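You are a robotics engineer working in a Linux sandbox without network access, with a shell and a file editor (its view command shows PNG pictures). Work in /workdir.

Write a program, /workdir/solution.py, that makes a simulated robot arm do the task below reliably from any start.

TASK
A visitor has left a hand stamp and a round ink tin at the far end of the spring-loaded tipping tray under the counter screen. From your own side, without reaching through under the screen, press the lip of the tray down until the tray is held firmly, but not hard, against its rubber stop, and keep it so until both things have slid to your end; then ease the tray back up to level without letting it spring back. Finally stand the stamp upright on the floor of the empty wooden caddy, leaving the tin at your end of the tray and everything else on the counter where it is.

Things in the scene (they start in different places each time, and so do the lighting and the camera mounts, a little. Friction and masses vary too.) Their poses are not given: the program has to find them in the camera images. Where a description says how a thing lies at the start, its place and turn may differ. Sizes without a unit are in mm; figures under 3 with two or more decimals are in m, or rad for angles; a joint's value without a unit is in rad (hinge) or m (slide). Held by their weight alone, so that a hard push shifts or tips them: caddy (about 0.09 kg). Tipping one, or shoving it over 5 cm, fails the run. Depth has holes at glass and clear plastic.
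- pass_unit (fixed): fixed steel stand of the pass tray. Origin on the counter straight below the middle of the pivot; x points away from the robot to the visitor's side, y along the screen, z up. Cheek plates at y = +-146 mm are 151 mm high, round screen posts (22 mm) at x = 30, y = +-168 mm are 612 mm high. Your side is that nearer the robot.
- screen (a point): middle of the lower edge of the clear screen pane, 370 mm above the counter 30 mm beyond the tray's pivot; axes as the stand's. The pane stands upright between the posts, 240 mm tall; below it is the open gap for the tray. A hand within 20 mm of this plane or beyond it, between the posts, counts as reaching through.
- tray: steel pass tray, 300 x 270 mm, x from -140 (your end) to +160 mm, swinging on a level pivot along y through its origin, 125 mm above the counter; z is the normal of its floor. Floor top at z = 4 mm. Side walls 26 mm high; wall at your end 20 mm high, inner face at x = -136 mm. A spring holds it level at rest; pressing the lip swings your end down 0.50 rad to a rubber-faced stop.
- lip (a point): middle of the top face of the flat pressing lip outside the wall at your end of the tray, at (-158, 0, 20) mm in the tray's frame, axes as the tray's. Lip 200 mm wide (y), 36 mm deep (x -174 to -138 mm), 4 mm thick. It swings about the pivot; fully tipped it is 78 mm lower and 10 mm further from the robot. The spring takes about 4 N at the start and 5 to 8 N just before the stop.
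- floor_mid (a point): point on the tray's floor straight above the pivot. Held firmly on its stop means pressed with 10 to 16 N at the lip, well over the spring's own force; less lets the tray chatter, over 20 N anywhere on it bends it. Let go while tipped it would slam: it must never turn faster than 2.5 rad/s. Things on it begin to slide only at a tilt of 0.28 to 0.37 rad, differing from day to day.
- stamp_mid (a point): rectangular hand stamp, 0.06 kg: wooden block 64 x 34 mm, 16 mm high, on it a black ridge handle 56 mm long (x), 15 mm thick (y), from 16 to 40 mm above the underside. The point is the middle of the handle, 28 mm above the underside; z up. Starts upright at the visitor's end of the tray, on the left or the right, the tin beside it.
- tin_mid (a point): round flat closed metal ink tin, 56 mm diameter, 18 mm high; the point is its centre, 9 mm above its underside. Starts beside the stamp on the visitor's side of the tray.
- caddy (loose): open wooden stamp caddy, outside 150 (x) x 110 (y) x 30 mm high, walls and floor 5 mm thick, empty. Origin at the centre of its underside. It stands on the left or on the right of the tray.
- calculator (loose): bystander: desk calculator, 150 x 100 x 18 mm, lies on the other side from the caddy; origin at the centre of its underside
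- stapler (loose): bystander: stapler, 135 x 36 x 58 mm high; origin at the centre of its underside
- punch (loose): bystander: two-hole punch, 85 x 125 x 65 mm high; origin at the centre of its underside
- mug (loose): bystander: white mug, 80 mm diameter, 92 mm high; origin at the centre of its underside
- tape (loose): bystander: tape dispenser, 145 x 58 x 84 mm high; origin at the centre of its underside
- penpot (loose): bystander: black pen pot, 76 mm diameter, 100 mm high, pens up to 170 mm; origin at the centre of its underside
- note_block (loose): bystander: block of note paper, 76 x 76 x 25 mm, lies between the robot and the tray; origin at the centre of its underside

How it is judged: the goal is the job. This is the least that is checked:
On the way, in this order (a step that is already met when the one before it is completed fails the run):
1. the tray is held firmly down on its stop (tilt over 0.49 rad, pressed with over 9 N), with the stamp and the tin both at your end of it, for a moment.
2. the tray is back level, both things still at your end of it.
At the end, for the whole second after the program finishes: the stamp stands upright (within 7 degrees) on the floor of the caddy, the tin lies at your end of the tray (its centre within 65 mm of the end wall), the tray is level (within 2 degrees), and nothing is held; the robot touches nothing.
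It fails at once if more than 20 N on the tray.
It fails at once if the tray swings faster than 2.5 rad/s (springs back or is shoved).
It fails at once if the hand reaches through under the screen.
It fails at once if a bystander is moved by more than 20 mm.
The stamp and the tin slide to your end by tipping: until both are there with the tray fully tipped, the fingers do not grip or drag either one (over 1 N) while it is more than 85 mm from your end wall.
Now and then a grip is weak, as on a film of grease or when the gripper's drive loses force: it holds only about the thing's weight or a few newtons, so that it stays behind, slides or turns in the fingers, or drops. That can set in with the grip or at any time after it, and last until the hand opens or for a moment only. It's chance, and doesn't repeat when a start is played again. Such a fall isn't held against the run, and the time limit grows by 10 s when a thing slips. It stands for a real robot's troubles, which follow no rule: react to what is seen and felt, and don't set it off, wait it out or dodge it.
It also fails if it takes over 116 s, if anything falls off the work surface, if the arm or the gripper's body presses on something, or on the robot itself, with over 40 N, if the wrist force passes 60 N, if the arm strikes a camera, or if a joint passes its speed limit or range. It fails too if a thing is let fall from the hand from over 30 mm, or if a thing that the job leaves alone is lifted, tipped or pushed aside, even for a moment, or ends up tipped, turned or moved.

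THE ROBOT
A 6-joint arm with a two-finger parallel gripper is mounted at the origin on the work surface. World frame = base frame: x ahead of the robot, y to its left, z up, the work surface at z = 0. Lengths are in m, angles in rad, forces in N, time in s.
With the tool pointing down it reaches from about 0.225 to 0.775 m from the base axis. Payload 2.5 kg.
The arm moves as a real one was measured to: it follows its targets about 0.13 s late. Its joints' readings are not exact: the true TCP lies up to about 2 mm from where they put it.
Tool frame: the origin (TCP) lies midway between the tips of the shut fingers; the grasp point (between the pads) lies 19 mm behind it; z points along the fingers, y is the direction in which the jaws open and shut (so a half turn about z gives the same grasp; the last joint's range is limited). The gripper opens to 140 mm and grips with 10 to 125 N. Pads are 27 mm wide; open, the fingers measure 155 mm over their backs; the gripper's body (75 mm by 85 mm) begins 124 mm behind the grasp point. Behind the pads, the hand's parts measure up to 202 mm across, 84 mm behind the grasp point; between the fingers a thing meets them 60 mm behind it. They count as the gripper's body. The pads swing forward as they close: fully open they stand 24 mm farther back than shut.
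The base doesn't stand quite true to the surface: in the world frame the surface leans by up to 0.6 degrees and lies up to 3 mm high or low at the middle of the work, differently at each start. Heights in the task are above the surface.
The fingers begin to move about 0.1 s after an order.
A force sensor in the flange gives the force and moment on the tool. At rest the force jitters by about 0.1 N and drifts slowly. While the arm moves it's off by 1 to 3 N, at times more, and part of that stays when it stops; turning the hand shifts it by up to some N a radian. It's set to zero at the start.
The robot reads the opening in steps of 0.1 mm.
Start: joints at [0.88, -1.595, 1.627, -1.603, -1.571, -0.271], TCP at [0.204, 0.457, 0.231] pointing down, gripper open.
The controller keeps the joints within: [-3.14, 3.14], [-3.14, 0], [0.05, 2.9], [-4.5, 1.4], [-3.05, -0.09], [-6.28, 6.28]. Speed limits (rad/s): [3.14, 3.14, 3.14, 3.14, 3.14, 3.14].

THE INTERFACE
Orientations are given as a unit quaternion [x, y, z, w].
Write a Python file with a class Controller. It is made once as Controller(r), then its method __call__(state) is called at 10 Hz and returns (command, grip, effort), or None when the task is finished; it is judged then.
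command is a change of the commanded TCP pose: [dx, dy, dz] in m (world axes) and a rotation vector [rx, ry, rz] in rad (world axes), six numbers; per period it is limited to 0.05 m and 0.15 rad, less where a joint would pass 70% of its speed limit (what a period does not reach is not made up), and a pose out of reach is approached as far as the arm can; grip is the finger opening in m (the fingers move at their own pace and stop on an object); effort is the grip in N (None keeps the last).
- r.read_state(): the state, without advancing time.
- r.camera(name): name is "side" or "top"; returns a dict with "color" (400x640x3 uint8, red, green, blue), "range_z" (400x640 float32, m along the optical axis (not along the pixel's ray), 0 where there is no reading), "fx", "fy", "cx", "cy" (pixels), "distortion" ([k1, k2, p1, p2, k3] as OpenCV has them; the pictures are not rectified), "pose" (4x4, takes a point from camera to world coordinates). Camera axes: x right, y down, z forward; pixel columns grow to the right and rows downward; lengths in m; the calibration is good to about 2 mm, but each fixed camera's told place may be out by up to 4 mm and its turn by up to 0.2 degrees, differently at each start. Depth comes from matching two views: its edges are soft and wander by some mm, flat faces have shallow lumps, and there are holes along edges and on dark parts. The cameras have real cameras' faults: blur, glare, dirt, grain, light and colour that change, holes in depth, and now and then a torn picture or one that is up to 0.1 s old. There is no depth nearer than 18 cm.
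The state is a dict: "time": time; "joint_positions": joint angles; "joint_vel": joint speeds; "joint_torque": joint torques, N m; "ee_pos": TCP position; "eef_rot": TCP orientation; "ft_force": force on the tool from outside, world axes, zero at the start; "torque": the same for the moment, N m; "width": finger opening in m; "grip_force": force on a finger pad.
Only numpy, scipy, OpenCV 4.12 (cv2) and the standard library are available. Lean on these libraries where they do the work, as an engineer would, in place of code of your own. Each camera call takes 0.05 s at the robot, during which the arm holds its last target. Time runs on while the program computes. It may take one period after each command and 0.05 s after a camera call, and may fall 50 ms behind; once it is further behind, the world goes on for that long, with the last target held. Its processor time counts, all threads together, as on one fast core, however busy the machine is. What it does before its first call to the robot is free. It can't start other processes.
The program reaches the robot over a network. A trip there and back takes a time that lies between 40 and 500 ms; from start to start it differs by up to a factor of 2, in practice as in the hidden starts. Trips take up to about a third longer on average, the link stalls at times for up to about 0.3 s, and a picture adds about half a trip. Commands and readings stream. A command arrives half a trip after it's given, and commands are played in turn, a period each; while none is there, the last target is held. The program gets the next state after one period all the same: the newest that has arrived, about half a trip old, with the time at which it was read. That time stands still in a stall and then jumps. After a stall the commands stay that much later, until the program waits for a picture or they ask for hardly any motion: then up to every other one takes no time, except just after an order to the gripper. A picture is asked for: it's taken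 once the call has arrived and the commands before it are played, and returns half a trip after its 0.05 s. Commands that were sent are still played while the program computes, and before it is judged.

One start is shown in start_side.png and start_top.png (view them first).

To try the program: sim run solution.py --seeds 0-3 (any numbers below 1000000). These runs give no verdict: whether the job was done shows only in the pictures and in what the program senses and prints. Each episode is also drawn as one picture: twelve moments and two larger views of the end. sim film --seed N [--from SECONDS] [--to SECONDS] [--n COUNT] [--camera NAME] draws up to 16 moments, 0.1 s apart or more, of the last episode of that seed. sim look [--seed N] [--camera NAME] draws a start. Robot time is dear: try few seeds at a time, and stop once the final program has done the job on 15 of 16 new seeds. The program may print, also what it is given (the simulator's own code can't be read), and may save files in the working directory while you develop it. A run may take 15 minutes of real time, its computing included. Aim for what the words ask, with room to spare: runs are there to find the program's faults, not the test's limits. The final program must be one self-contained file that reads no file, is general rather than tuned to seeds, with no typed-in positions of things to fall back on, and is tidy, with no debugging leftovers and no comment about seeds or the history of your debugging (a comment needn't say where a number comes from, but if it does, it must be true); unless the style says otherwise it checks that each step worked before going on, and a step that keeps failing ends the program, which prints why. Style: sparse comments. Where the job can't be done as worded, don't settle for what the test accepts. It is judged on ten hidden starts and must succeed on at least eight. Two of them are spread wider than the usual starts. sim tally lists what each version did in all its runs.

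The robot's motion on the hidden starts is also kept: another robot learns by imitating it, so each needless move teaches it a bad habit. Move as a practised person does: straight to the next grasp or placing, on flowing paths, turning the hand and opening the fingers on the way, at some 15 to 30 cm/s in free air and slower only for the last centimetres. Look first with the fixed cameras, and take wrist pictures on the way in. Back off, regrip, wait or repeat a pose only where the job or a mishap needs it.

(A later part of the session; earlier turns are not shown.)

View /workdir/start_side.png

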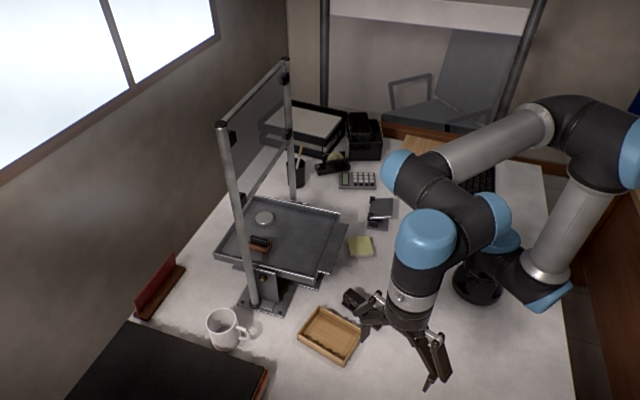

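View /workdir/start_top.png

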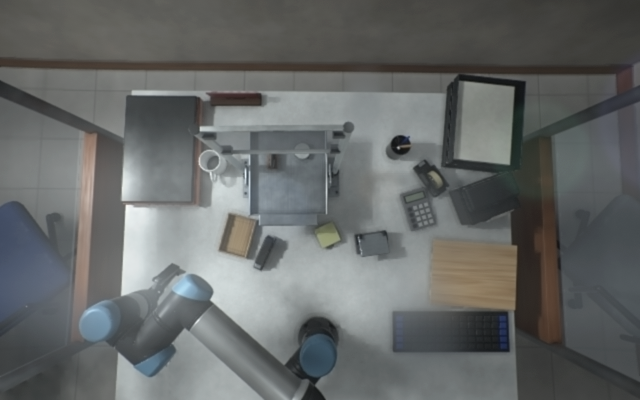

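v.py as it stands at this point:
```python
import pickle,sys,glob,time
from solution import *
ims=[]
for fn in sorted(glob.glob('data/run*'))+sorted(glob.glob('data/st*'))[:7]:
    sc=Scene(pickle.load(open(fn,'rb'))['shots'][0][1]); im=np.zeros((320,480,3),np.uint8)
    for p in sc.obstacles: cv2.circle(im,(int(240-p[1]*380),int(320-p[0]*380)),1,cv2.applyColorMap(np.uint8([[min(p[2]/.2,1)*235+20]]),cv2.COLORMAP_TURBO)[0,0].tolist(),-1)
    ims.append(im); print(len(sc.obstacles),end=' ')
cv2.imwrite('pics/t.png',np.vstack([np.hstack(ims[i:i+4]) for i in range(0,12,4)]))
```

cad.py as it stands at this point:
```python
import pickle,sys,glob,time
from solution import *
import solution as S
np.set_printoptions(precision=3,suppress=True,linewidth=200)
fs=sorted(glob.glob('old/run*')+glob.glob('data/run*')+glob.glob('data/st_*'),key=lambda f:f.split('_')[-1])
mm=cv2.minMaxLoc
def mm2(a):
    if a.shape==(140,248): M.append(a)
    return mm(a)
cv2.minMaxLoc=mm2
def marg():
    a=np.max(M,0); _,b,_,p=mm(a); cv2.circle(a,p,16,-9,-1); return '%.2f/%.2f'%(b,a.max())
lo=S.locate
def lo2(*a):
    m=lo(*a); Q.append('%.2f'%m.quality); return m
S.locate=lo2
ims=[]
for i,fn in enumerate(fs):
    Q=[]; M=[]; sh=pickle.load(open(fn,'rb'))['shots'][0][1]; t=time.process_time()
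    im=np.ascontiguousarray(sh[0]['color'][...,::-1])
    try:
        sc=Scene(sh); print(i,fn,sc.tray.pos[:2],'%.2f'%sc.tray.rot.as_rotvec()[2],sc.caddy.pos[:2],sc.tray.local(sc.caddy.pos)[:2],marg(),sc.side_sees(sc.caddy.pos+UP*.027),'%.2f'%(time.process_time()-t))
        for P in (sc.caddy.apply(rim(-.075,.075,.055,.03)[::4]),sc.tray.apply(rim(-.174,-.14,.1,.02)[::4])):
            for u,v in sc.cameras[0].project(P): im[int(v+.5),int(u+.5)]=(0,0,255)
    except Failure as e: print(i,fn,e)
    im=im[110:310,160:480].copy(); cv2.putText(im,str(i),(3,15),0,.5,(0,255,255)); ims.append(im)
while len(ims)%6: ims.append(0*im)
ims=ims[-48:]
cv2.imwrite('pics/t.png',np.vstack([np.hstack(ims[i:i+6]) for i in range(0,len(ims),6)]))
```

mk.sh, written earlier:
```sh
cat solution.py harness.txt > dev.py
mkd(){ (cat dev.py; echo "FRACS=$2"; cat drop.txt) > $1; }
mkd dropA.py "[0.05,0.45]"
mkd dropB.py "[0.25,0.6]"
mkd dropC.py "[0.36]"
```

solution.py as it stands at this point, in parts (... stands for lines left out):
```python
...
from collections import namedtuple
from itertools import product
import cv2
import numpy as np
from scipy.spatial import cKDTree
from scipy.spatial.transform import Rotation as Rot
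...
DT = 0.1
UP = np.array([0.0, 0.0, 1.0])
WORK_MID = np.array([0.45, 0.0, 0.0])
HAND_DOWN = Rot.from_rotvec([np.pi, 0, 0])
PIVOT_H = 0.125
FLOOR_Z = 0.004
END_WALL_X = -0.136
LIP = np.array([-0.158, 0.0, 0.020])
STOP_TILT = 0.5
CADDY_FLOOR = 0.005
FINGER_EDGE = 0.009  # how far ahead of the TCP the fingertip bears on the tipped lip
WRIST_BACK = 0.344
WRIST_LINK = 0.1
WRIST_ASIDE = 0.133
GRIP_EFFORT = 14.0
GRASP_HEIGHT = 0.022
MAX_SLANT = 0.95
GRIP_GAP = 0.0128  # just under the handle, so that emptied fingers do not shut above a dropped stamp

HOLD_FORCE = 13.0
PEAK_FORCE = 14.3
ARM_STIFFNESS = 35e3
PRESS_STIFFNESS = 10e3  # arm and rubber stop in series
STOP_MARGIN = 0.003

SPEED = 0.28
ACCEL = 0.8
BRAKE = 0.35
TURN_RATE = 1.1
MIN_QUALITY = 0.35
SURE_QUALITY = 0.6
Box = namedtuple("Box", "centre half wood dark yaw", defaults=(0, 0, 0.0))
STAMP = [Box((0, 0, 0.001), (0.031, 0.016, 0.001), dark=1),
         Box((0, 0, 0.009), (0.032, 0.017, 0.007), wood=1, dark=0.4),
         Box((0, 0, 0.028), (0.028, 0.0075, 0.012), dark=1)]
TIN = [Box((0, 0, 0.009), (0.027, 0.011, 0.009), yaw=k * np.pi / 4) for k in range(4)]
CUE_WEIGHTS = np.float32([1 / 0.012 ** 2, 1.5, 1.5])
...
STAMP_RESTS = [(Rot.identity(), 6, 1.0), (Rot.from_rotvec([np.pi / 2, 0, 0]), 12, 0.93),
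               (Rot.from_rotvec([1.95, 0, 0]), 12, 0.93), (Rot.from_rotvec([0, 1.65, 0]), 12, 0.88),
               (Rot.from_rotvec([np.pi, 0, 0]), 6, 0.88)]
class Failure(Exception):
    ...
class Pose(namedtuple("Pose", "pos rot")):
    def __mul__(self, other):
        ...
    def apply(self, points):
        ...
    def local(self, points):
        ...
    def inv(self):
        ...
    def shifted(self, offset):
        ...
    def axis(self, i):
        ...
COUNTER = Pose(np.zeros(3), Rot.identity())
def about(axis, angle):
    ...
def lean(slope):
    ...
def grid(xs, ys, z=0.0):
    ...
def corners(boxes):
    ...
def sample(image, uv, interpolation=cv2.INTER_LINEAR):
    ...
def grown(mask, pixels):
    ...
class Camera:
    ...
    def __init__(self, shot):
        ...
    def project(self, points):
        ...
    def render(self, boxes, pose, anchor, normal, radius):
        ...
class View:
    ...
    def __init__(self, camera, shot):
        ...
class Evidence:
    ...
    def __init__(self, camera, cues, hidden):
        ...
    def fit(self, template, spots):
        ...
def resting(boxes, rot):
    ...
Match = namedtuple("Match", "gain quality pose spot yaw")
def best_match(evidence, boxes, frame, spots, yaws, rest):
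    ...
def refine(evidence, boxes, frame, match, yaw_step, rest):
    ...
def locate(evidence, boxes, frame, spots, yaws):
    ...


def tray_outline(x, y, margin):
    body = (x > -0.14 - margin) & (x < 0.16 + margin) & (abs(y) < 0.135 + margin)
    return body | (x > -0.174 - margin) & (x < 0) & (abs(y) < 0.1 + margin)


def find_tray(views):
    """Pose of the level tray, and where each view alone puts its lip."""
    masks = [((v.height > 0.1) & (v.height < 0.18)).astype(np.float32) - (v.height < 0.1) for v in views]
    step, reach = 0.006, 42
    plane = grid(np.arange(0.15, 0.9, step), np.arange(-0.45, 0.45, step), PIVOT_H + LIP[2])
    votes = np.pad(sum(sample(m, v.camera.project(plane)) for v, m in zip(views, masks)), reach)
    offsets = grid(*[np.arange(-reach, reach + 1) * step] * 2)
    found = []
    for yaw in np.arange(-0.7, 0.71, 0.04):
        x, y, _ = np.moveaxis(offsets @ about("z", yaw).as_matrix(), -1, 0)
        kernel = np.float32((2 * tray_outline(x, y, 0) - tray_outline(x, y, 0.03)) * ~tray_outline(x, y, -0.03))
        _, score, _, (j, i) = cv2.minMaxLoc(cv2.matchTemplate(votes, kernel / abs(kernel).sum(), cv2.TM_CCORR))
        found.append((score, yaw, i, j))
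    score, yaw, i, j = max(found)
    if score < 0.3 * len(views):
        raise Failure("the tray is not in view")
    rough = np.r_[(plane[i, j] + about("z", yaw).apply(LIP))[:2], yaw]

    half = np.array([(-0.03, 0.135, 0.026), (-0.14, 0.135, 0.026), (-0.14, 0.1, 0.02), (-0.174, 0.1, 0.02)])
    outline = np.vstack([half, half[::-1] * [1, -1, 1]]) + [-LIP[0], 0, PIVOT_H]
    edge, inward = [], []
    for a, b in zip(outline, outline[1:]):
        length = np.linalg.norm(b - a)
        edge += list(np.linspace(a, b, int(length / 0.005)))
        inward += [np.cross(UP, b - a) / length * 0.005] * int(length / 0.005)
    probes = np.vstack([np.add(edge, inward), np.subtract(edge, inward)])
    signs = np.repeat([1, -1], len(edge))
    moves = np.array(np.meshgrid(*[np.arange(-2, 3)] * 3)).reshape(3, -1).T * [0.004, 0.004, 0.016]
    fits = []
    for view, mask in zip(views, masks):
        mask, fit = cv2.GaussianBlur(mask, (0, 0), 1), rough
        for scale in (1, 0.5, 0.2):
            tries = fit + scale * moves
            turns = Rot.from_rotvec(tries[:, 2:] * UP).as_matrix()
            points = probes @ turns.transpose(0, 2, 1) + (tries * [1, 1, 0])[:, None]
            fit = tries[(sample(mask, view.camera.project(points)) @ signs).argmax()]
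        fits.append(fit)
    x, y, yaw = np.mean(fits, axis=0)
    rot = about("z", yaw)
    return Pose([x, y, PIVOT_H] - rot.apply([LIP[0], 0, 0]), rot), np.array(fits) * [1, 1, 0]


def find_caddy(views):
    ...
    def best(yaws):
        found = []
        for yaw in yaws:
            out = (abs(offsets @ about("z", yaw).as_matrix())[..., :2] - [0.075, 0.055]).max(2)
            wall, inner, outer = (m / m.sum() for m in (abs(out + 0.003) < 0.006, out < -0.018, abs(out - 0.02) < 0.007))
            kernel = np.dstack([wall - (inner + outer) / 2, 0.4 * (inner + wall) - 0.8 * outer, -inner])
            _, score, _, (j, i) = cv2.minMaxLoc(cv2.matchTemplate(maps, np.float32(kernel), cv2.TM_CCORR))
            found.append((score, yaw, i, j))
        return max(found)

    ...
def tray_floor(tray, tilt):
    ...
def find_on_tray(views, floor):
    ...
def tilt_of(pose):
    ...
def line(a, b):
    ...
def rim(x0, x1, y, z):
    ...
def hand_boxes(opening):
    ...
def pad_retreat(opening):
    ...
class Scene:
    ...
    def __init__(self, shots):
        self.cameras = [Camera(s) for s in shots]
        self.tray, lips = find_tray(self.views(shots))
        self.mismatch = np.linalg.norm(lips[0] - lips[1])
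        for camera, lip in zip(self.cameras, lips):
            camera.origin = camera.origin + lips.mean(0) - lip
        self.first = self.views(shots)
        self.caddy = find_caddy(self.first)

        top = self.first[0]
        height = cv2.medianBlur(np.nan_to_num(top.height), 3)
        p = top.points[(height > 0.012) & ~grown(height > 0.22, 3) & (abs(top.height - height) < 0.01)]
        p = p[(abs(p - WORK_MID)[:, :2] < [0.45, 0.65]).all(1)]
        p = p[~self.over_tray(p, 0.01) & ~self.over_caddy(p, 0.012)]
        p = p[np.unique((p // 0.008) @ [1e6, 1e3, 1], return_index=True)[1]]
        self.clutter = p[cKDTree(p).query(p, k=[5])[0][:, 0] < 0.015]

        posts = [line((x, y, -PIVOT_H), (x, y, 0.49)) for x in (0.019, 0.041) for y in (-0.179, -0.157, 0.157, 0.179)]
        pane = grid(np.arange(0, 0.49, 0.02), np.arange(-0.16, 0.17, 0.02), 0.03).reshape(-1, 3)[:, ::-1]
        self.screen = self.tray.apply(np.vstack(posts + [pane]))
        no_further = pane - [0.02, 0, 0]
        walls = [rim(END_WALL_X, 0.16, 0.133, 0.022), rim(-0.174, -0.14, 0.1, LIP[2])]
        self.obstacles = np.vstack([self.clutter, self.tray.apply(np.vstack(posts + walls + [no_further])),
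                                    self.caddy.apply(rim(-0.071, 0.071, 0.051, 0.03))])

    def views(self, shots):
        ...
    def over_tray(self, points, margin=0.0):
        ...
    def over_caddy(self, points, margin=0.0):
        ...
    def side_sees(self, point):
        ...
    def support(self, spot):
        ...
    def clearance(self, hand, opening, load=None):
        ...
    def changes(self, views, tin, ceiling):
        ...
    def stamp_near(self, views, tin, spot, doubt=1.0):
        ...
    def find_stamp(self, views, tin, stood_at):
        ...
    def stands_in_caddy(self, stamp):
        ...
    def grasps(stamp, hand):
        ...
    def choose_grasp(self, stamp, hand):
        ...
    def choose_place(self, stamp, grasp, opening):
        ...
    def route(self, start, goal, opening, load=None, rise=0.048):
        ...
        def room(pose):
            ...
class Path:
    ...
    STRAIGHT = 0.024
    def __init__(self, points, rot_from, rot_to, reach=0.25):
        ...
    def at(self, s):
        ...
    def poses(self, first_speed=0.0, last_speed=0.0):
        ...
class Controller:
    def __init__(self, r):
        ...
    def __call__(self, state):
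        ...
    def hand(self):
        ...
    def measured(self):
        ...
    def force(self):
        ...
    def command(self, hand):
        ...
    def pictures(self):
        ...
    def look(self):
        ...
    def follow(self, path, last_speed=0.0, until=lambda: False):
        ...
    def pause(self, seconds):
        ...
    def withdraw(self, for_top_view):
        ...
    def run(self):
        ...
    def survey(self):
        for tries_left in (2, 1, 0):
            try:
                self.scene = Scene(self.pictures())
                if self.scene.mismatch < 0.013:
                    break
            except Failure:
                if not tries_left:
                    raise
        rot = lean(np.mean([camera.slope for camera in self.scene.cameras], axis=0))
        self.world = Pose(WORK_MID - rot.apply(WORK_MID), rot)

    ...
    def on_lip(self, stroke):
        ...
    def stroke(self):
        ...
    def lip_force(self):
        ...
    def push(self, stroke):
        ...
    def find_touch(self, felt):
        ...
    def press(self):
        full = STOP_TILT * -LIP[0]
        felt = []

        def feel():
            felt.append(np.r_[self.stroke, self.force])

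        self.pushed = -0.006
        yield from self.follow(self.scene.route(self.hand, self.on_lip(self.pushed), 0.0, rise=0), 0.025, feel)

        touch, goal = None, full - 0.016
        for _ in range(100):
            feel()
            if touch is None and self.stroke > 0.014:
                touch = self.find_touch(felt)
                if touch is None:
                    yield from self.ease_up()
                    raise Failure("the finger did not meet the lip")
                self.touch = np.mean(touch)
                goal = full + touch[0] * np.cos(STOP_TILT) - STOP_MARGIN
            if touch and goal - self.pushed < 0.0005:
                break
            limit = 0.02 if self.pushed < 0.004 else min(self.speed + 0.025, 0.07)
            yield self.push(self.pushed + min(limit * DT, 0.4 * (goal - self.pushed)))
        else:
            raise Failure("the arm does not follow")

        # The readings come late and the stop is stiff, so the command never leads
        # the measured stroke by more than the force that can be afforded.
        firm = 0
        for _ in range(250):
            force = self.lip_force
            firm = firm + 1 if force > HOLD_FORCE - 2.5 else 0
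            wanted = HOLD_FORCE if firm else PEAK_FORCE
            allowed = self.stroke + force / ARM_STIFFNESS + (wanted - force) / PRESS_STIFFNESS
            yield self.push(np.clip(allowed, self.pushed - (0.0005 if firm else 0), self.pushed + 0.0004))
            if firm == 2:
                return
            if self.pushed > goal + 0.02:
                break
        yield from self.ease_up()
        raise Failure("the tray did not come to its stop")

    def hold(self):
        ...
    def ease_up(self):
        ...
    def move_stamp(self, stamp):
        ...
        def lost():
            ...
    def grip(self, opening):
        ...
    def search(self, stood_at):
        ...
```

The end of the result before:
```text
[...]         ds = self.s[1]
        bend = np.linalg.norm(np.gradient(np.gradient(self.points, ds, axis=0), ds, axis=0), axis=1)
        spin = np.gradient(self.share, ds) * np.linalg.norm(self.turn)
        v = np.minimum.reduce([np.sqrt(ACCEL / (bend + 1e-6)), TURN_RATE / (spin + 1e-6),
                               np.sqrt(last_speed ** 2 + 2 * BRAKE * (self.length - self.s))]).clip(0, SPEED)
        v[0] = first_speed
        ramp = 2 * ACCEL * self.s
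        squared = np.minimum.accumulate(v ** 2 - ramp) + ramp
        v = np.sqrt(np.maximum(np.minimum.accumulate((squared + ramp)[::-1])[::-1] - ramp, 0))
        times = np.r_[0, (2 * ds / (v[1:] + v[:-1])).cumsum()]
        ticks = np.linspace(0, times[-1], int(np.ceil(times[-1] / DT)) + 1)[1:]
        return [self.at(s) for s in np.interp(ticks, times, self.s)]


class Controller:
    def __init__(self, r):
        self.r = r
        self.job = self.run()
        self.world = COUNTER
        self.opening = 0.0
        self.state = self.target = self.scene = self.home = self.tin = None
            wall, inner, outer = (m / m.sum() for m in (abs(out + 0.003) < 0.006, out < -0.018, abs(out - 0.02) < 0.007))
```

```bash
cd /workdir; cat > v.py <<'E'
import pickle,sys,glob,time
from solution import *
np.set_printoptions(precision=1,suppress=True)
ims=[];D=[]
for fn in sorted(glob.glob('data/st*')+glob.glob('old/run*')):
    sh=pickle.load(open(fn,'rb'))['shots'][0][1]; vs=[View(Camera(c),c) for c in sh]; tray,lips=find_tray(vs); d=(lips[0]-lips[1])[:2]*1e3; D.append(d)
    if np.linalg.norm(d)>11.5:
        print(fn,d,[round((v.camera.depth_scale-1)*1e3,1) for v in vs],(vs[0].camera.slope-vs[1].camera.slope)*1e3)
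        for v,l in zip(vs,lips):
            g=grid(np.arange(.1,-.04,-.001),np.arange(.16,-.16,-.001),.145); im=sample(sh[vs.index(v)]['color'],v.camera.project(Pose(l,tray.rot).apply(g)))
            cv2.rectangle(im,(60,80),(260,116),(255,0,0),1); ims.append(im[...,::-1])
D=np.array(D); print(D.mean(0),D.std(0))
ims=ims[:12]
while len(ims)%4: ims.append(0*ims[0])
cv2.imwrite('pics/t.png',cv2.resize(np.vstack([np.hstack(ims[i:i+4]) for i in range(0,len(ims),4)]),None,fx=1.4,fy=1.4))
E
OMP_NUM_THREADS=1 python3 v.py
```

View /workdir/pics/t.png

```text
data/st_1799226794633348065.pkl [ -0.8 -14. ] [-3.2, 4.0] [-3.7  3.4]
data/st_1799226799782761088.pkl [-14.   13.2] [0.3, 12.3] [-4.9  4.8]
data/st_1799226809757889652.pkl [  3.6 -11.6] [0.8, 0.3] [1.5 4.6]
data/st_1799226811593499165.pkl [  0.4 -14. ] [-1.0, -5.8] [-3.9  0.7]
data/st_1799226814776775532.pkl [ -7.6 -10.8] [-0.6, 1.1] [-0.5 -1.7]
old/run_1799226485397335862.pkl [  1.2 -13.6] [-2.9, -1.4] [-1.6 -1. ]
old/run_1799226508333343137.pkl [  6.8 -10.8] [-3.6, -6.6] [ 3.4 -1.1]
[ 0.6 -1.6] [4.6 6.6]
```

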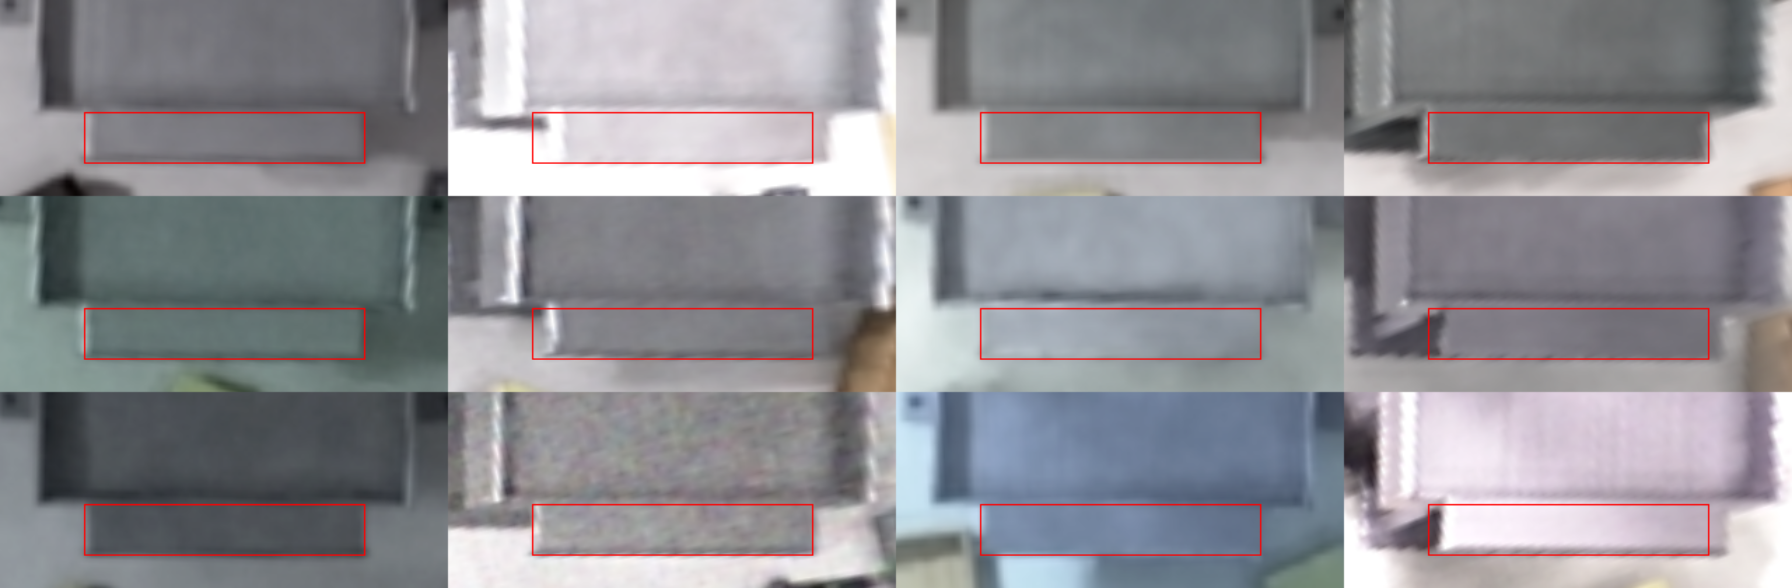

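```bash
cd /workdir; python3 - <<'E'
s=open('solution.py').read()
def rep(a,b):
    global s
    assert a in s,a
    s=s.replace(a,b)
a=s.index("    half = np.array([(-0.03"); b=s.index("    x, y, yaw = np.mean(fits")
s=s[:a]+'''    moves = np.array(np.meshgrid(*[np.arange(-2, 3)] * 3)).reshape(3, -1).T * [0.004, 0.004, 0.016]
    fits = []
    for view, mask in zip(views, masks):
        eye = Pose(rough * [1, 1, 0], about("z", yaw)).local(view.camera.origin)
        probes = np.vstack(silhouette_probes(eye))
        signs = np.repeat([1, -1], len(probes) // 2)
        mask, fit = cv2.GaussianBlur(mask, (0, 0), 1), rough
        for scale in (1, 0.5, 0.2):
            tries = fit + scale * moves
            turns = Rot.from_rotvec(tries[:, 2:] * UP).as_matrix()
            points = probes @ turns.transpose(0, 2, 1) + (tries * [1, 1, 0])[:, None]
            fit = tries[(sample(mask, view.camera.project(points)) @ signs).argmax()]
        fits.append(fit)
'''+s[b:]
rep('''def find_tray(views):''','''def silhouette_probes(eye):
    """Points just inside and just outside the tray's near end as seen from the eye; the origin is below the lip."""
    half = np.array([(-0.03, 0.135, 0), (-0.14, 0.135, 0), (-0.14, 0.1, 0), (-0.174, 0.1, 0)])
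    outline = np.vstack([half, half[::-1] * [1, -1, 1]]) + [-LIP[0], 0, PIVOT_H]
    heights = [(0, 0.026), (0, 0.02), *[(0.016, 0.02)] * 3, (0, 0.02), (0, 0.026)]
    inside, outside = [], []
    for a, b, (bottom, top) in zip(outline, outline[1:], heights):
        inward = np.cross(UP, b - a) / np.linalg.norm(b - a) * 0.005
        edge = line(a, b)[1:-1] + UP * (bottom if (eye - a) @ inward < 0 else top)
        inside.append(edge + inward)
        outside.append(edge - inward)
    return np.vstack(inside), np.vstack(outside)


def find_tray(views):''')
rep("self.mismatch = np.linalg.norm(lips[0] - lips[1])","self.mismatch = abs(self.tray.rot.inv().apply(lips[0] - lips[1]))")
rep("if self.scene.mismatch < 0.013:","if self.scene.mismatch.max() < 0.018:")
rep("STOP_MARGIN = 0.003","STOP_MARGIN = 0.0023")
rep('''        full = STOP_TILT * -LIP[0]
''','''        full = STOP_TILT * -LIP[0]
        margin = STOP_MARGIN + self.scene.mismatch[0] / 2 * np.sin(STOP_TILT)
''')
rep("np.cos(STOP_TILT) - STOP_MARGIN","np.cos(STOP_TILT) - margin")
rep('''            wall, inner, outer = (m / m.sum() for m in (abs(out + 0.003) < 0.006, out < -0.018, abs(out - 0.02) < 0.007))
''','''            bands = abs(out + 0.003) < 0.006, out < -0.018, abs(out - 0.02) < 0.007
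            wall, inner, outer = (band / band.sum() for band in bands)
''')
rep("        if load:\n","        if load is not None:\n")
open('solution.py','w').write(s)
h=open('harness.txt').read().replace("'looks',len(s.shots))","'looks',len(s.shots),'mis',(s.scene.mismatch[:2]*1e3).round())"); open('harness.txt','w').write(h)
E
OMP_NUM_THREADS=1 python3 v.py;  OMP_NUM_THREADS=1 python3 cad.py | awk '{print $(NF-2)}' | sort | head -4; sh mk.sh; mv data/run* old; sim run dev.py --seeds 200-203
```

```text
data/st_1799226794531619002.pkl [ 7.6 12.8] [-1.2, -2.5] [1.2 4.7]
data/st_1799226799782761088.pkl [-14.4  12. ] [0.3, 12.3] [-4.9  4.8]
data/st_1799226814776775532.pkl [-8.8 -8. ] [-0.6, 1.1] [-0.5 -1.7]
old/run_1799227037464969091.pkl [-6.8 10. ] [0.3, 4.8] [-2.9  3.8]
old/run_1799227143075591380.pkl [-6.8 10. ] [0.3, 4.8] [-2.9  3.8]
old/run_1799227256833086205.pkl [-5.2 10.8] [2.9, 1.7] [-1.2  7.2]
[-0.8  1.2] [4.4 5.8]
1.00/0.42
1.67/0.58
1.70/0.54
1.77/0.45
seed 200: ran (21.39 s, 0.94 s of it while the program computed)
  peaks (forces smoothed over 0.04 s; joint_speed as a share of its limit): {'wrist_N': 13.92, 'joint_speed': 0.25}
  printed:
      found t=19.5 [ 424. -324.    5.] tilt 0.00 z [0. 0. 1.]
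    done: the stamp stands in the caddy
    data/run_1799228045582340542.pkl follow@0.0 press@3.6 hold@10.1 pause@11.2 ease_up@11.5 follow@12.9 grip@14.2 follow@14.9 move_stamp@17.0 pause@17.4 follow@17.6 end@18.6
    tray [ 0.586 -0.062] caddy [ 0.425 -0.33 ] touch -0.8 stop-expected 1.0 peak 13.3 hold 13.0 release 3.1 looks 3 mis [ 4. 10.]
    place force 2.6 carry w [14.3, 14.3] g [14.7, 15.0] cpu [('press/follow', 0.32), ('hold', 0.24), ('', 0.52)]
seed 201: ran (21.82 s, 0.93 s of it while the program computed)
  peaks (forces smoothed over 0.04 s; joint_speed as a share of its limit): {'wrist_N': 15.44, 'joint_speed': 0.25}
  printed:
      found t=19.9 [ 454. -377.    5.] tilt 0.00 z [ 0. -0.  1.]
    done: the stamp stands in the caddy
    data/run_1799228044678682776.pkl follow@0.0 press@3.9 hold@9.8 pause@11.1 ease_up@11.4 follow@12.8 grip@14.1 follow@14.8 move_stamp@17.3 pause@17.7 follow@17.9 end@18.9
    tray [ 0.62  -0.105] caddy [ 0.455 -0.385] touch 1.8 stop-expected 0.2 peak 13.1 hold 12.8 release 2.6 looks 3 mis [1. 6.]
    place force 13.8 carry w [14.3, 14.3] g [14.6, 14.8] cpu [('press/follow', 0.32), ('hold', 0.23), ('', 0.52)]
seed 202: ran (20.78 s, 0.93 s of it while the program computed)
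  peaks (forces smoothed over 0.04 s; joint_speed as a share of its limit): {'wrist_N': 14.52, 'joint_speed': 0.21}
  printed:
      found t=18.9 [ 476. -330.    5.] tilt 0.00 z [ 0. -0.  1.]
    done: the stamp stands in the caddy
    data/run_1799228047101995619.pkl follow@0.0 press@3.5 hold@8.7 pause@10.0 ease_up@10.3 follow@11.7 grip@13.0 follow@13.7 move_stamp@16.3 pause@16.6 follow@16.9 end@17.9
    tray [0.618 0.081] caddy [ 0.475 -0.335] touch 2.1 stop-expected -0.6 peak 13.6 hold 13.6 release 3.2 looks 3 mis [0. 5.]
    place force 6.0 carry w [14.3, 14.3] g [14.7, 14.9] cpu [('press/follow', 0.32), ('hold', 0.21), ('', 0.54)]
seed 203: ran (22.22 s, 0.83 s of it while the program computed)
  peaks (forces smoothed over 0.04 s; joint_speed as a share of its limit): {'wrist_N': 14.5, 'joint_speed': 0.21}
  printed:
      found t=20.4 [ 516. -356.    5.] tilt 0.00 z [0. 0. 1.]
    done: the stamp stands in the caddy
    data/run_1799228047568003023.pkl follow@0.0 press@3.4 hold@10.4 pause@11.6 ease_up@11.9 follow@13.3 grip@14.6 follow@15.3 move_stamp@17.9 pause@18.3 follow@18.5 end@19.5
    tray [0.64  0.025] caddy [ 0.52 -0.36] touch -2.1 stop-expected 1.6 peak 13.0 hold 12.4 release 3.4 looks 3 mis [0. 8.]
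    place force 13.6 carry w [14.3, 14.3] g [14.5, 14.7] cpu [('press/follow', 0.31), ('hold', 0.22), ('', 0.52)]
seed 200 drawn, picture: /workdir/pics/film_73_200.png
seed 201 drawn, picture: /workdir/pics/film_73_201.png
seed 202 drawn, picture: /workdir/pics/film_73_202.png
seed 203 drawn, picture: /workdir/pics/film_73_203.png
4 run
```

```bash
cd /workdir; md5sum solution.py; sim run solution.py --seeds 300-307 | grep -v 'printed\|drawn'
```

```text
77e0614734ba89ae9d9f6f6eb8674a96  solution.py
seed 300: ran (24.12 s, 1.38 s of it while the program computed)
  peaks (forces smoothed over 0.04 s; joint_speed as a share of its limit): {'wrist_N': 14.87, 'joint_speed': 0.25}
    done: the stamp stands in the caddy
seed 301: ran (20.42 s, 0.98 s of it while the program computed)
  peaks (forces smoothed over 0.04 s; joint_speed as a share of its limit): {'wrist_N': 14.76, 'joint_speed': 0.21}
    done: the stamp stands in the caddy
seed 302: ran (20.87 s, 0.92 s of it while the program computed)
  peaks (forces smoothed over 0.04 s; joint_speed as a share of its limit): {'wrist_N': 13.41, 'joint_speed': 0.21}
    done: the stamp stands in the caddy
seed 303: ran (22.32 s, 0.86 s of it while the program computed)
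  peaks (forces smoothed over 0.04 s; joint_speed as a share of its limit): {'wrist_N': 15.23, 'joint_speed': 0.25}
    done: the stamp stands in the caddy
seed 304: ran (24.0 s, 0.97 s of it while the program computed)
  peaks (forces smoothed over 0.04 s; joint_speed as a share of its limit): {'wrist_N': 21.43, 'joint_speed': 0.26}
    done: the stamp stands in the caddy
seed 305: ran (21.63 s, 0.92 s of it while the program computed)
  peaks (forces smoothed over 0.04 s; joint_speed as a share of its limit): {'wrist_N': 14.79, 'joint_speed': 0.24}
    done: the stamp stands in the caddy
seed 306: ran (21.03 s, 1.01 s of it while the program computed)
  peaks (forces smoothed over 0.04 s; joint_speed as a share of its limit): {'wrist_N': 12.49, 'joint_speed': 0.22}
    done: the stamp stands in the caddy
seed 307: ran (23.92 s, 1.01 s of it while the program computed)
  peaks (forces smoothed over 0.04 s; joint_speed as a share of its limit): {'wrist_N': 13.66, 'joint_speed': 0.23}
    done: the stamp stands in the caddy
8 run
```

```bash
cd /workdir; sim run dev.py --seeds 304; sim run solution.py --seeds 308-315 | grep -v 'printed\|drawn'
```

```text
seed 304: ran (24.07 s, 0.95 s of it while the program computed)
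  peaks (forces smoothed over 0.04 s; joint_speed as a share of its limit): {'wrist_N': 21.51, 'joint_speed': 0.26}
  printed:
      found t=22.1 [401. 270.   5.] tilt 0.00 z [ 0. -0.  1.]
    done: the stamp stands in the caddy
    data/run_1799228188433942978.pkl follow@0.0 press@3.9 hold@11.7 pause@13.1 ease_up@13.4 follow@14.8 grip@16.1 follow@16.9 move_stamp@19.2 pause@19.6 follow@19.8 end@20.8
    tray [ 0.613 -0.032] caddy [0.4  0.27] touch -1.2 stop-expected 1.1 peak 13.5 hold 12.5 release 4.2 looks 3 mis [ 3. 13.]
    place force 19.4 carry w [14.3, 14.3] g [14.5, 14.7] cpu [('press/follow', 0.29), ('hold', 0.21), ('', 0.62)]
seed 304 drawn, picture: /workdir/pics/film_82_304.png
1 run
seed 308: ran (19.9 s, 1.01 s of it while the program computed)
  peaks (forces smoothed over 0.04 s; joint_speed as a share of its limit): {'wrist_N': 15.27, 'joint_speed': 0.24}
    done: the stamp stands in the caddy
seed 309: ran (22.55 s, 0.93 s of it while the program computed)
  peaks (forces smoothed over 0.04 s; joint_speed as a share of its limit): {'wrist_N': 14.65, 'joint_speed': 0.28}
    done: the stamp stands in the caddy
seed 310: ran (20.08 s, 1.04 s of it while the program computed)
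  peaks (forces smoothed over 0.04 s; joint_speed as a share of its limit): {'wrist_N': 14.5, 'joint_speed': 0.21}
    done: the stamp stands in the caddy
seed 311: ran (22.25 s, 1.02 s of it while the program computed)
  peaks (forces smoothed over 0.04 s; joint_speed as a share of its limit): {'wrist_N': 13.93, 'joint_speed': 0.27}
    done: the stamp stands in the caddy
seed 312: ran (24.77 s, 0.9 s of it while the program computed)
  peaks (forces smoothed over 0.04 s; joint_speed as a share of its limit): {'wrist_N': 14.38, 'joint_speed': 0.21}
    done: the stamp stands in the caddy
seed 313: ran (21.64 s, 1.01 s of it while the program computed)
  peaks (forces smoothed over 0.04 s; joint_speed as a share of its limit): {'wrist_N': 15.65, 'joint_speed': 0.23}
    done: the stamp stands in the caddy
seed 314: ran (21.03 s, 0.93 s of it while the program computed)
  peaks (forces smoothed over 0.04 s; joint_speed as a share of its limit): {'wrist_N': 14.88, 'joint_speed': 0.27}
    done: the stamp stands in the caddy
seed 315: ran (22.6 s, 0.97 s of it while the program computed)
  peaks (forces smoothed over 0.04 s; joint_speed as a share of its limit): {'wrist_N': 13.78, 'joint_speed': 0.23}
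    done: the stamp stands in the caddy
8 run
```

```bash
cd /workdir; python3 - <<'E'
import cv2,glob,numpy as np,re
for part,seeds in enumerate((range(300,308),range(308,316))):
    t=[]
    for s in seeds:
        f=sorted(glob.glob(f'pics/film_*_{s}.png'),key=lambda f:int(f.split('_')[1]))[0]
        im=cv2.imread(f)[820:1125,720:1040]; im=cv2.resize(im,None,fx=1.55,fy=1.55,interpolation=cv2.INTER_CUBIC); cv2.putText(im,str(s),(5,25),0,.8,(0,255,255),2); t.append(im)
    cv2.imwrite(f'pics/end{part}.png',np.vstack([np.hstack(t[:4]),np.hstack(t[4:])]))
E
md5sum solution.py; sim tally | tail -30; python3 -m pyflakes solution.py 2>&1 | head -3; grep -n '#' solution.py; wc -l solution.py
```

View /workdir/pics/end0.png

View /workdir/pics/end1.png

```text
77e0614734ba89ae9d9f6f6eb8674a96  solution.py
versions 1-5: 24 runs
version 6, dropB.py: 2 runs, on seeds 12-13; peak wrist force 60 N, highest fall 94 mm, largest shift of a thing to be left alone 0 mm
version 7, dropC.py: 2 runs, on seeds 14-15; peak wrist force 16 N, highest fall 142 mm, largest shift of a thing to be left alone 1 mm
version 8, cap.py: 24 runs, on seeds 100-123; peak wrist force 0 N, highest fall 0 mm, largest shift of a thing to be left alone 0 mm
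version 9, lay0.py: 3 runs, on seeds 16-18; peak wrist force 14 N, highest fall 7 mm, largest shift of a thing to be left alone 0 mm
version 10, dropD.py: 2 runs, on seeds 19-20; peak wrist force 68 N, highest fall 63 mm, largest shift of a thing to be left alone 0 mm
version 11, lay0.py: 2 runs, on seeds 17-18; peak wrist force 14 N, highest fall 33 mm, largest shift of a thing to be left alone 0 mm
version 12, lay1.py: 2 runs, on seeds 21-22; peak wrist force 14 N, highest fall 36 mm, largest shift of a thing to be left alone 0 mm
version 13, lay0.py: 3 runs, on seeds 23-25; peak wrist force 40 N, highest fall 2 mm, largest shift of a thing to be left alone 0 mm
version 14, lay1.py: 2 runs, on seeds 26-27; peak wrist force 16 N, highest fall 1 mm, largest shift of a thing to be left alone 0 mm
version 15, lay0.py: 3 runs, on seeds 23-25; peak wrist force 14 N, highest fall 14 mm, largest shift of a thing to be left alone 0 mm
version 16, dev.py: 5 runs, on seeds 200-203,304; peak wrist force 22 N, highest fall 3 mm, largest shift of a thing to be left alone 0 mm
version 17, solution.py as it stands: 16 runs, on seeds 300-315; peak wrist force 21 N, highest fall 4 mm, largest shift of a thing to be left alone 0 mm
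27:FINGER_EDGE = 0.009  # how far ahead of the TCP the fingertip bears on the tipped lip
34:GRIP_GAP = 0.0128  # just under the handle, so that emptied fingers do not shut above a dropped stamp
39:PRESS_STIFFNESS = 10e3  # arm and rubber stop in series
55:# Ways the stamp can lie: turn from upright, distinct twelfths of a turn about the vertical, credence.
596:                    return self.clearance(pose, opening) * 4  # straight over either end, less will do
765:    # The press is steered by its stroke: the distance along the lip's arc, 0 with the tray level.
823:        # The readings come late and the stop is stiff, so the command never leads
824:        # the measured stroke by more than the force that can be afforded.
856:                # Squaring the stamp to the tray draws its corner away from the end wall.
937 solution.py
```

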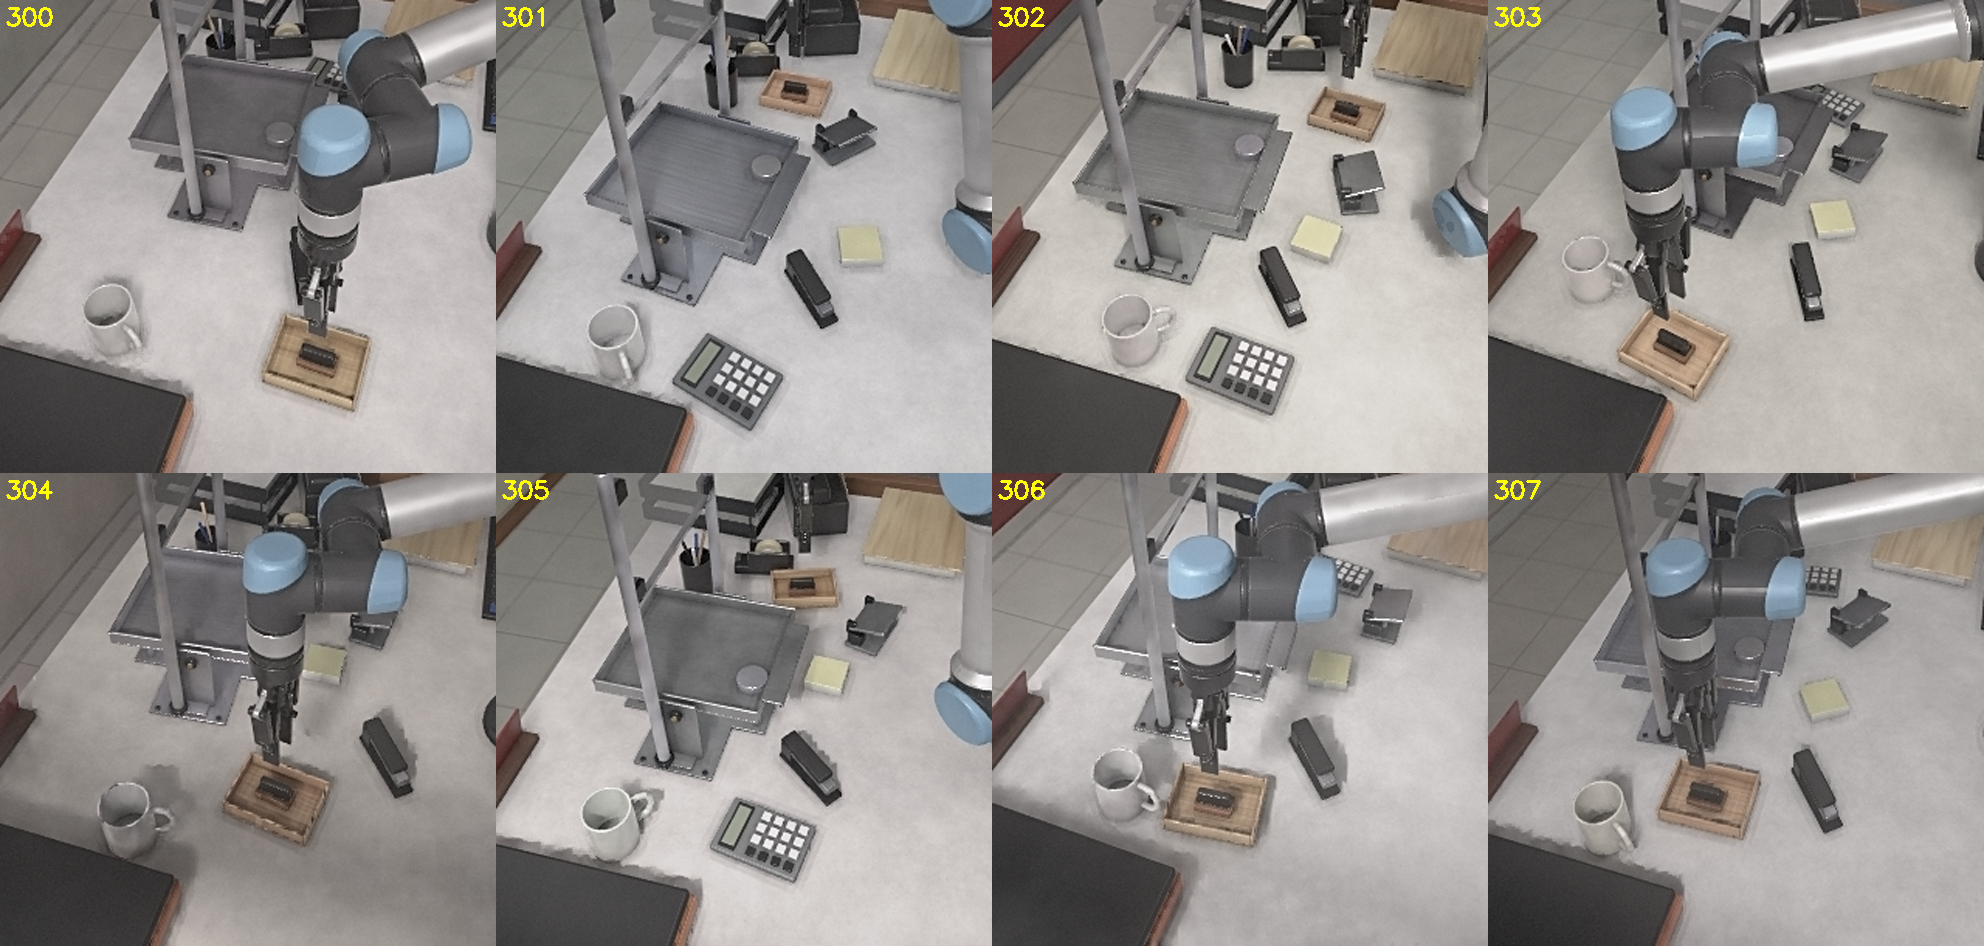

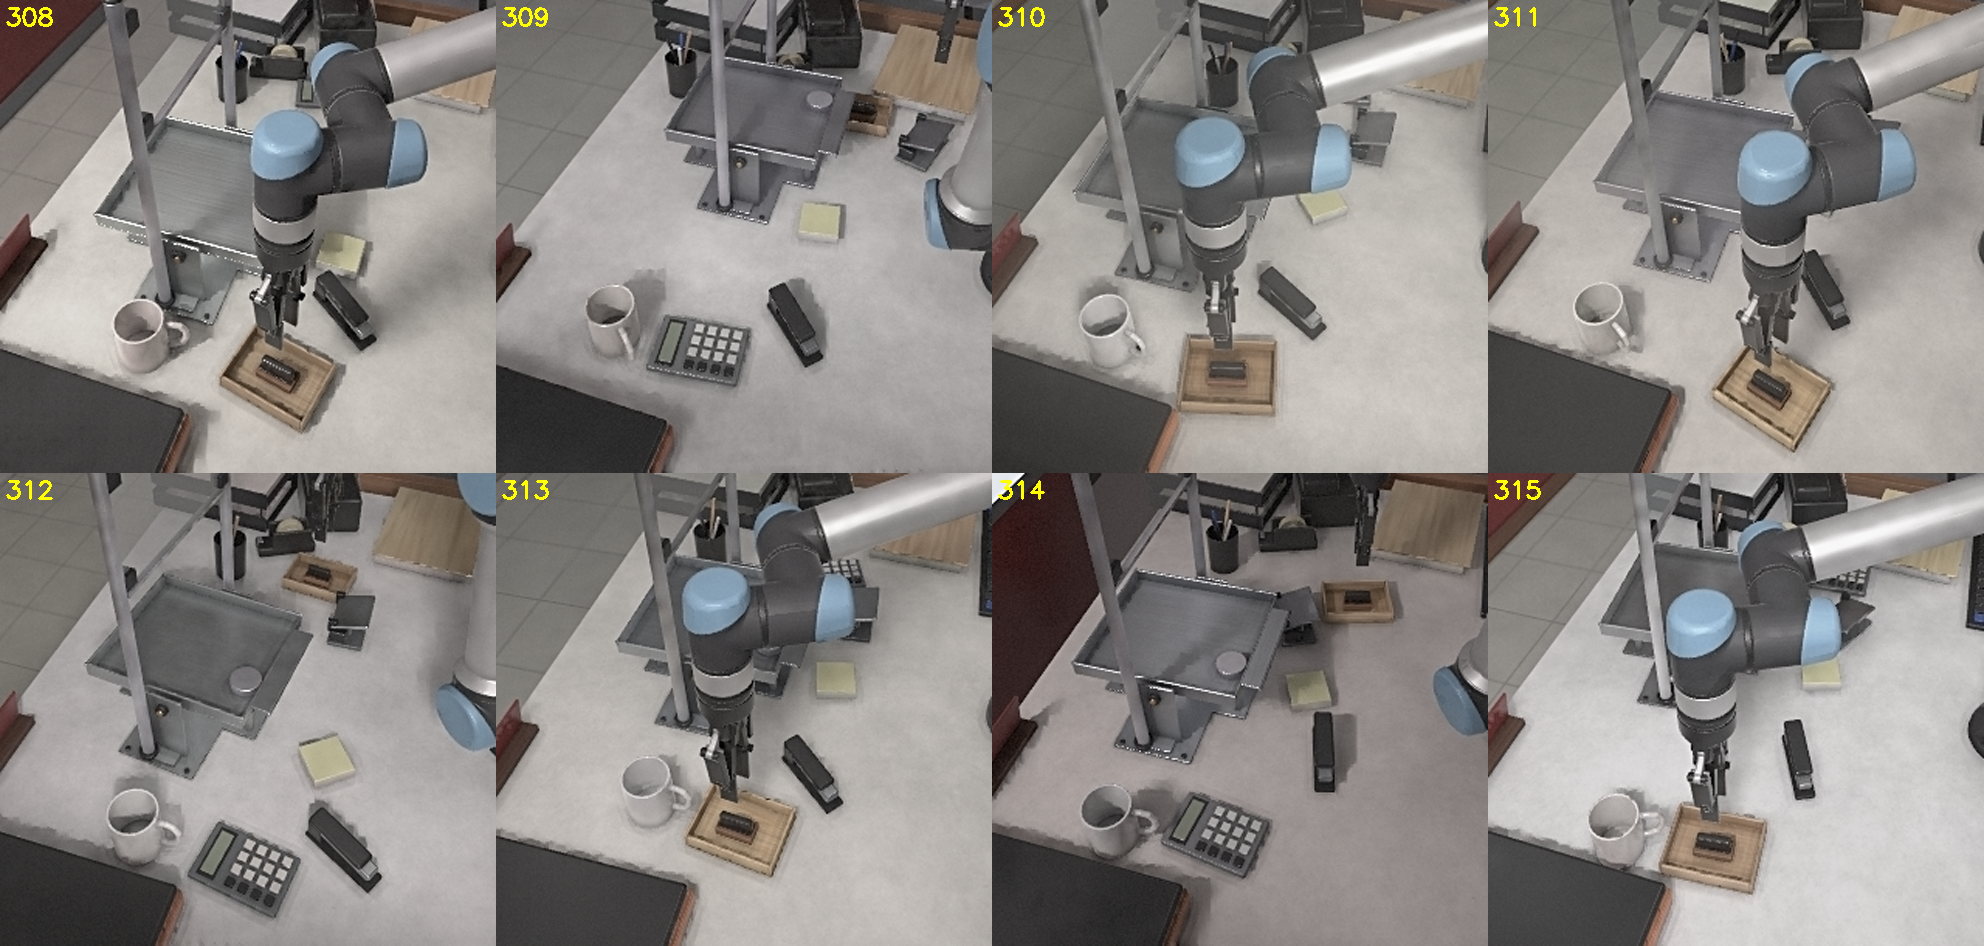

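```bash
cd /workdir; python3 - <<'E'
import cv2,glob,numpy as np
t=[]
for s in range(300,316):
    f=sorted(glob.glob(f'pics/film_*_{s}.png'),key=lambda f:int(f.split('_')[1]))[0]
    im=cv2.resize(cv2.imread(f)[790:970,170:440],None,fx=1.7,fy=1.7,interpolation=cv2.INTER_CUBIC); cv2.putText(im,str(s),(5,25),0,.8,(0,255,255),2); t.append(im)
cv2.imwrite('pics/end2.png',np.vstack([np.hstack(t[i:i+4]) for i in range(0,16,4)]))
E
rm -rf data old __pycache__ dev.py drop*.py lay?.py exp.py per.py cap.py cad.py off.py plan*.py sh*.py lg.py u.py v.py mk.sh *.txt; ls
```

View /workdir/pics/end2.png

```text
pics
solution.py
start_side.png
start_top.png
```

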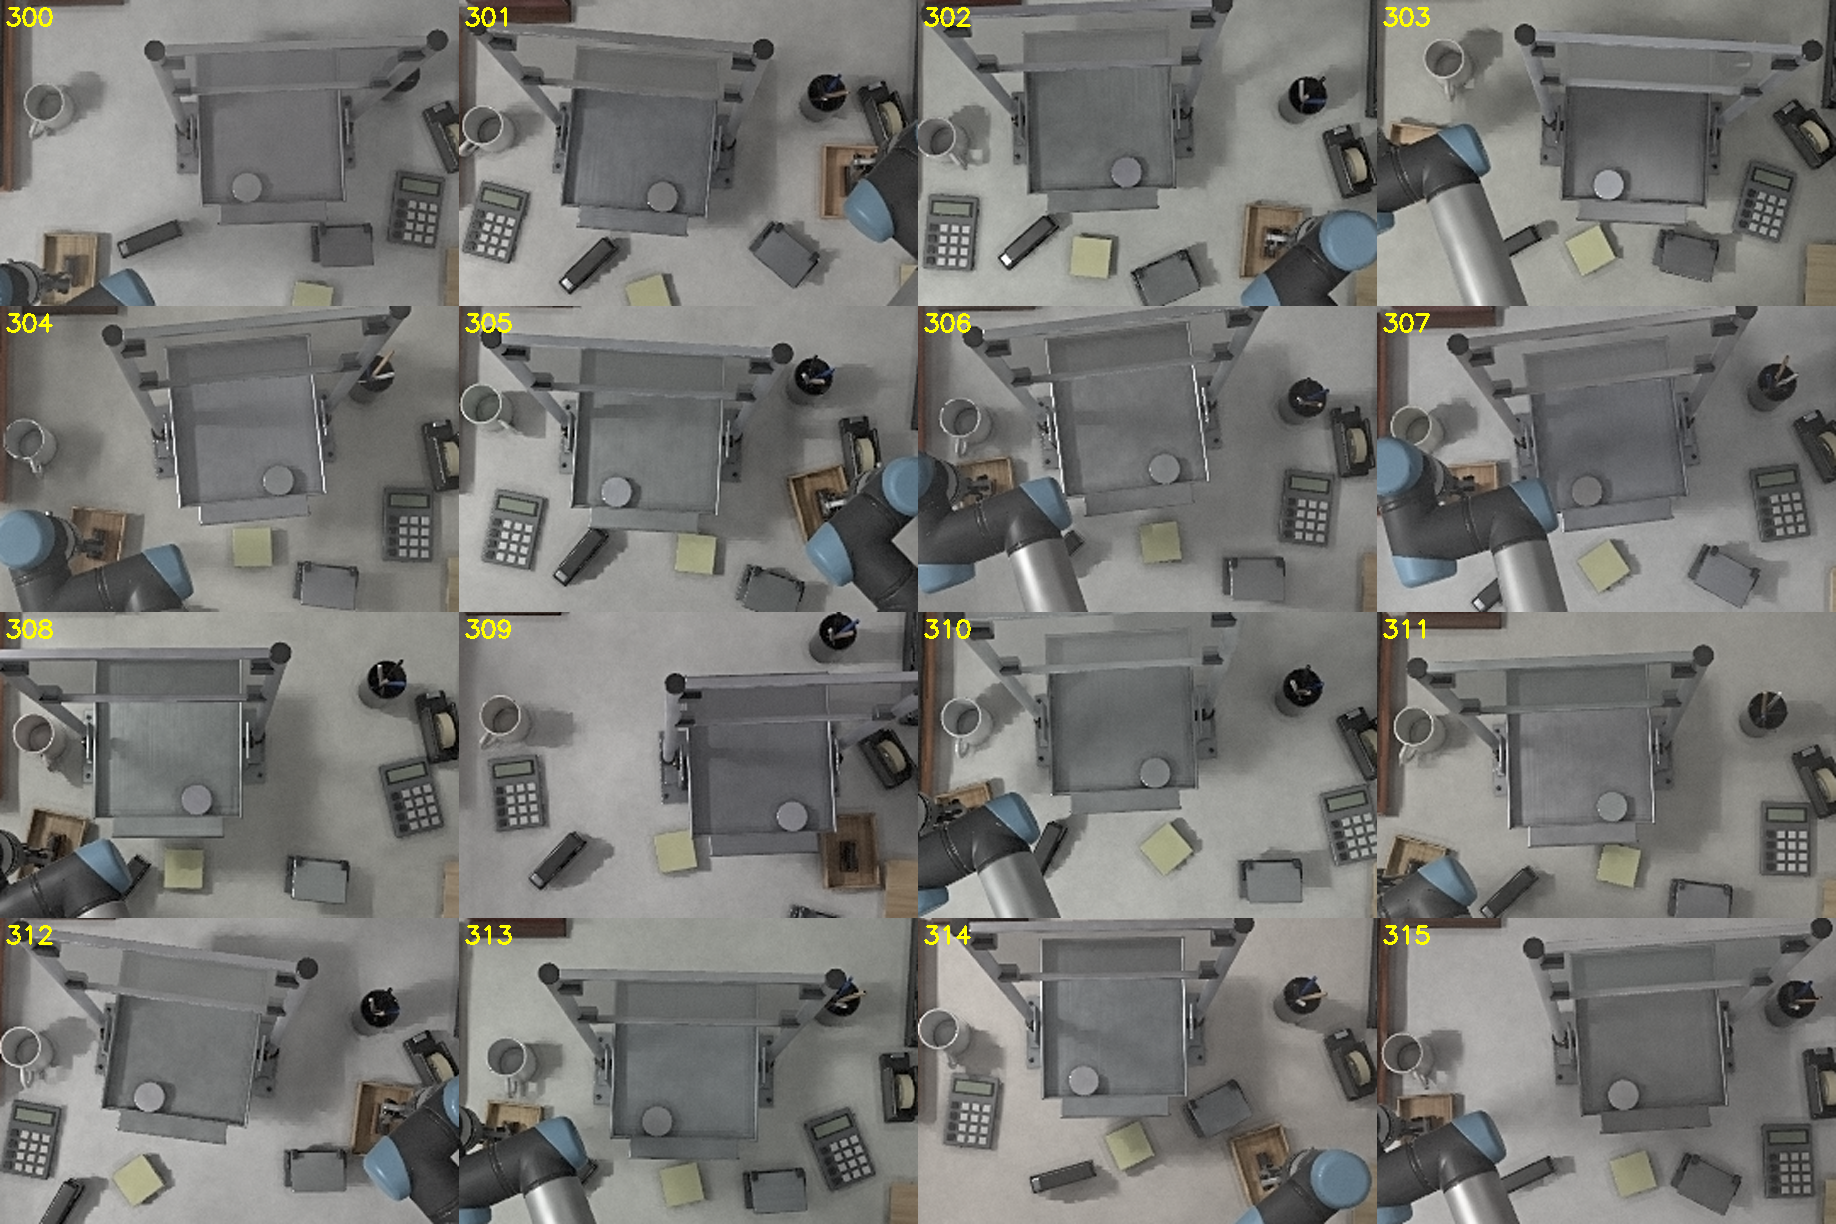

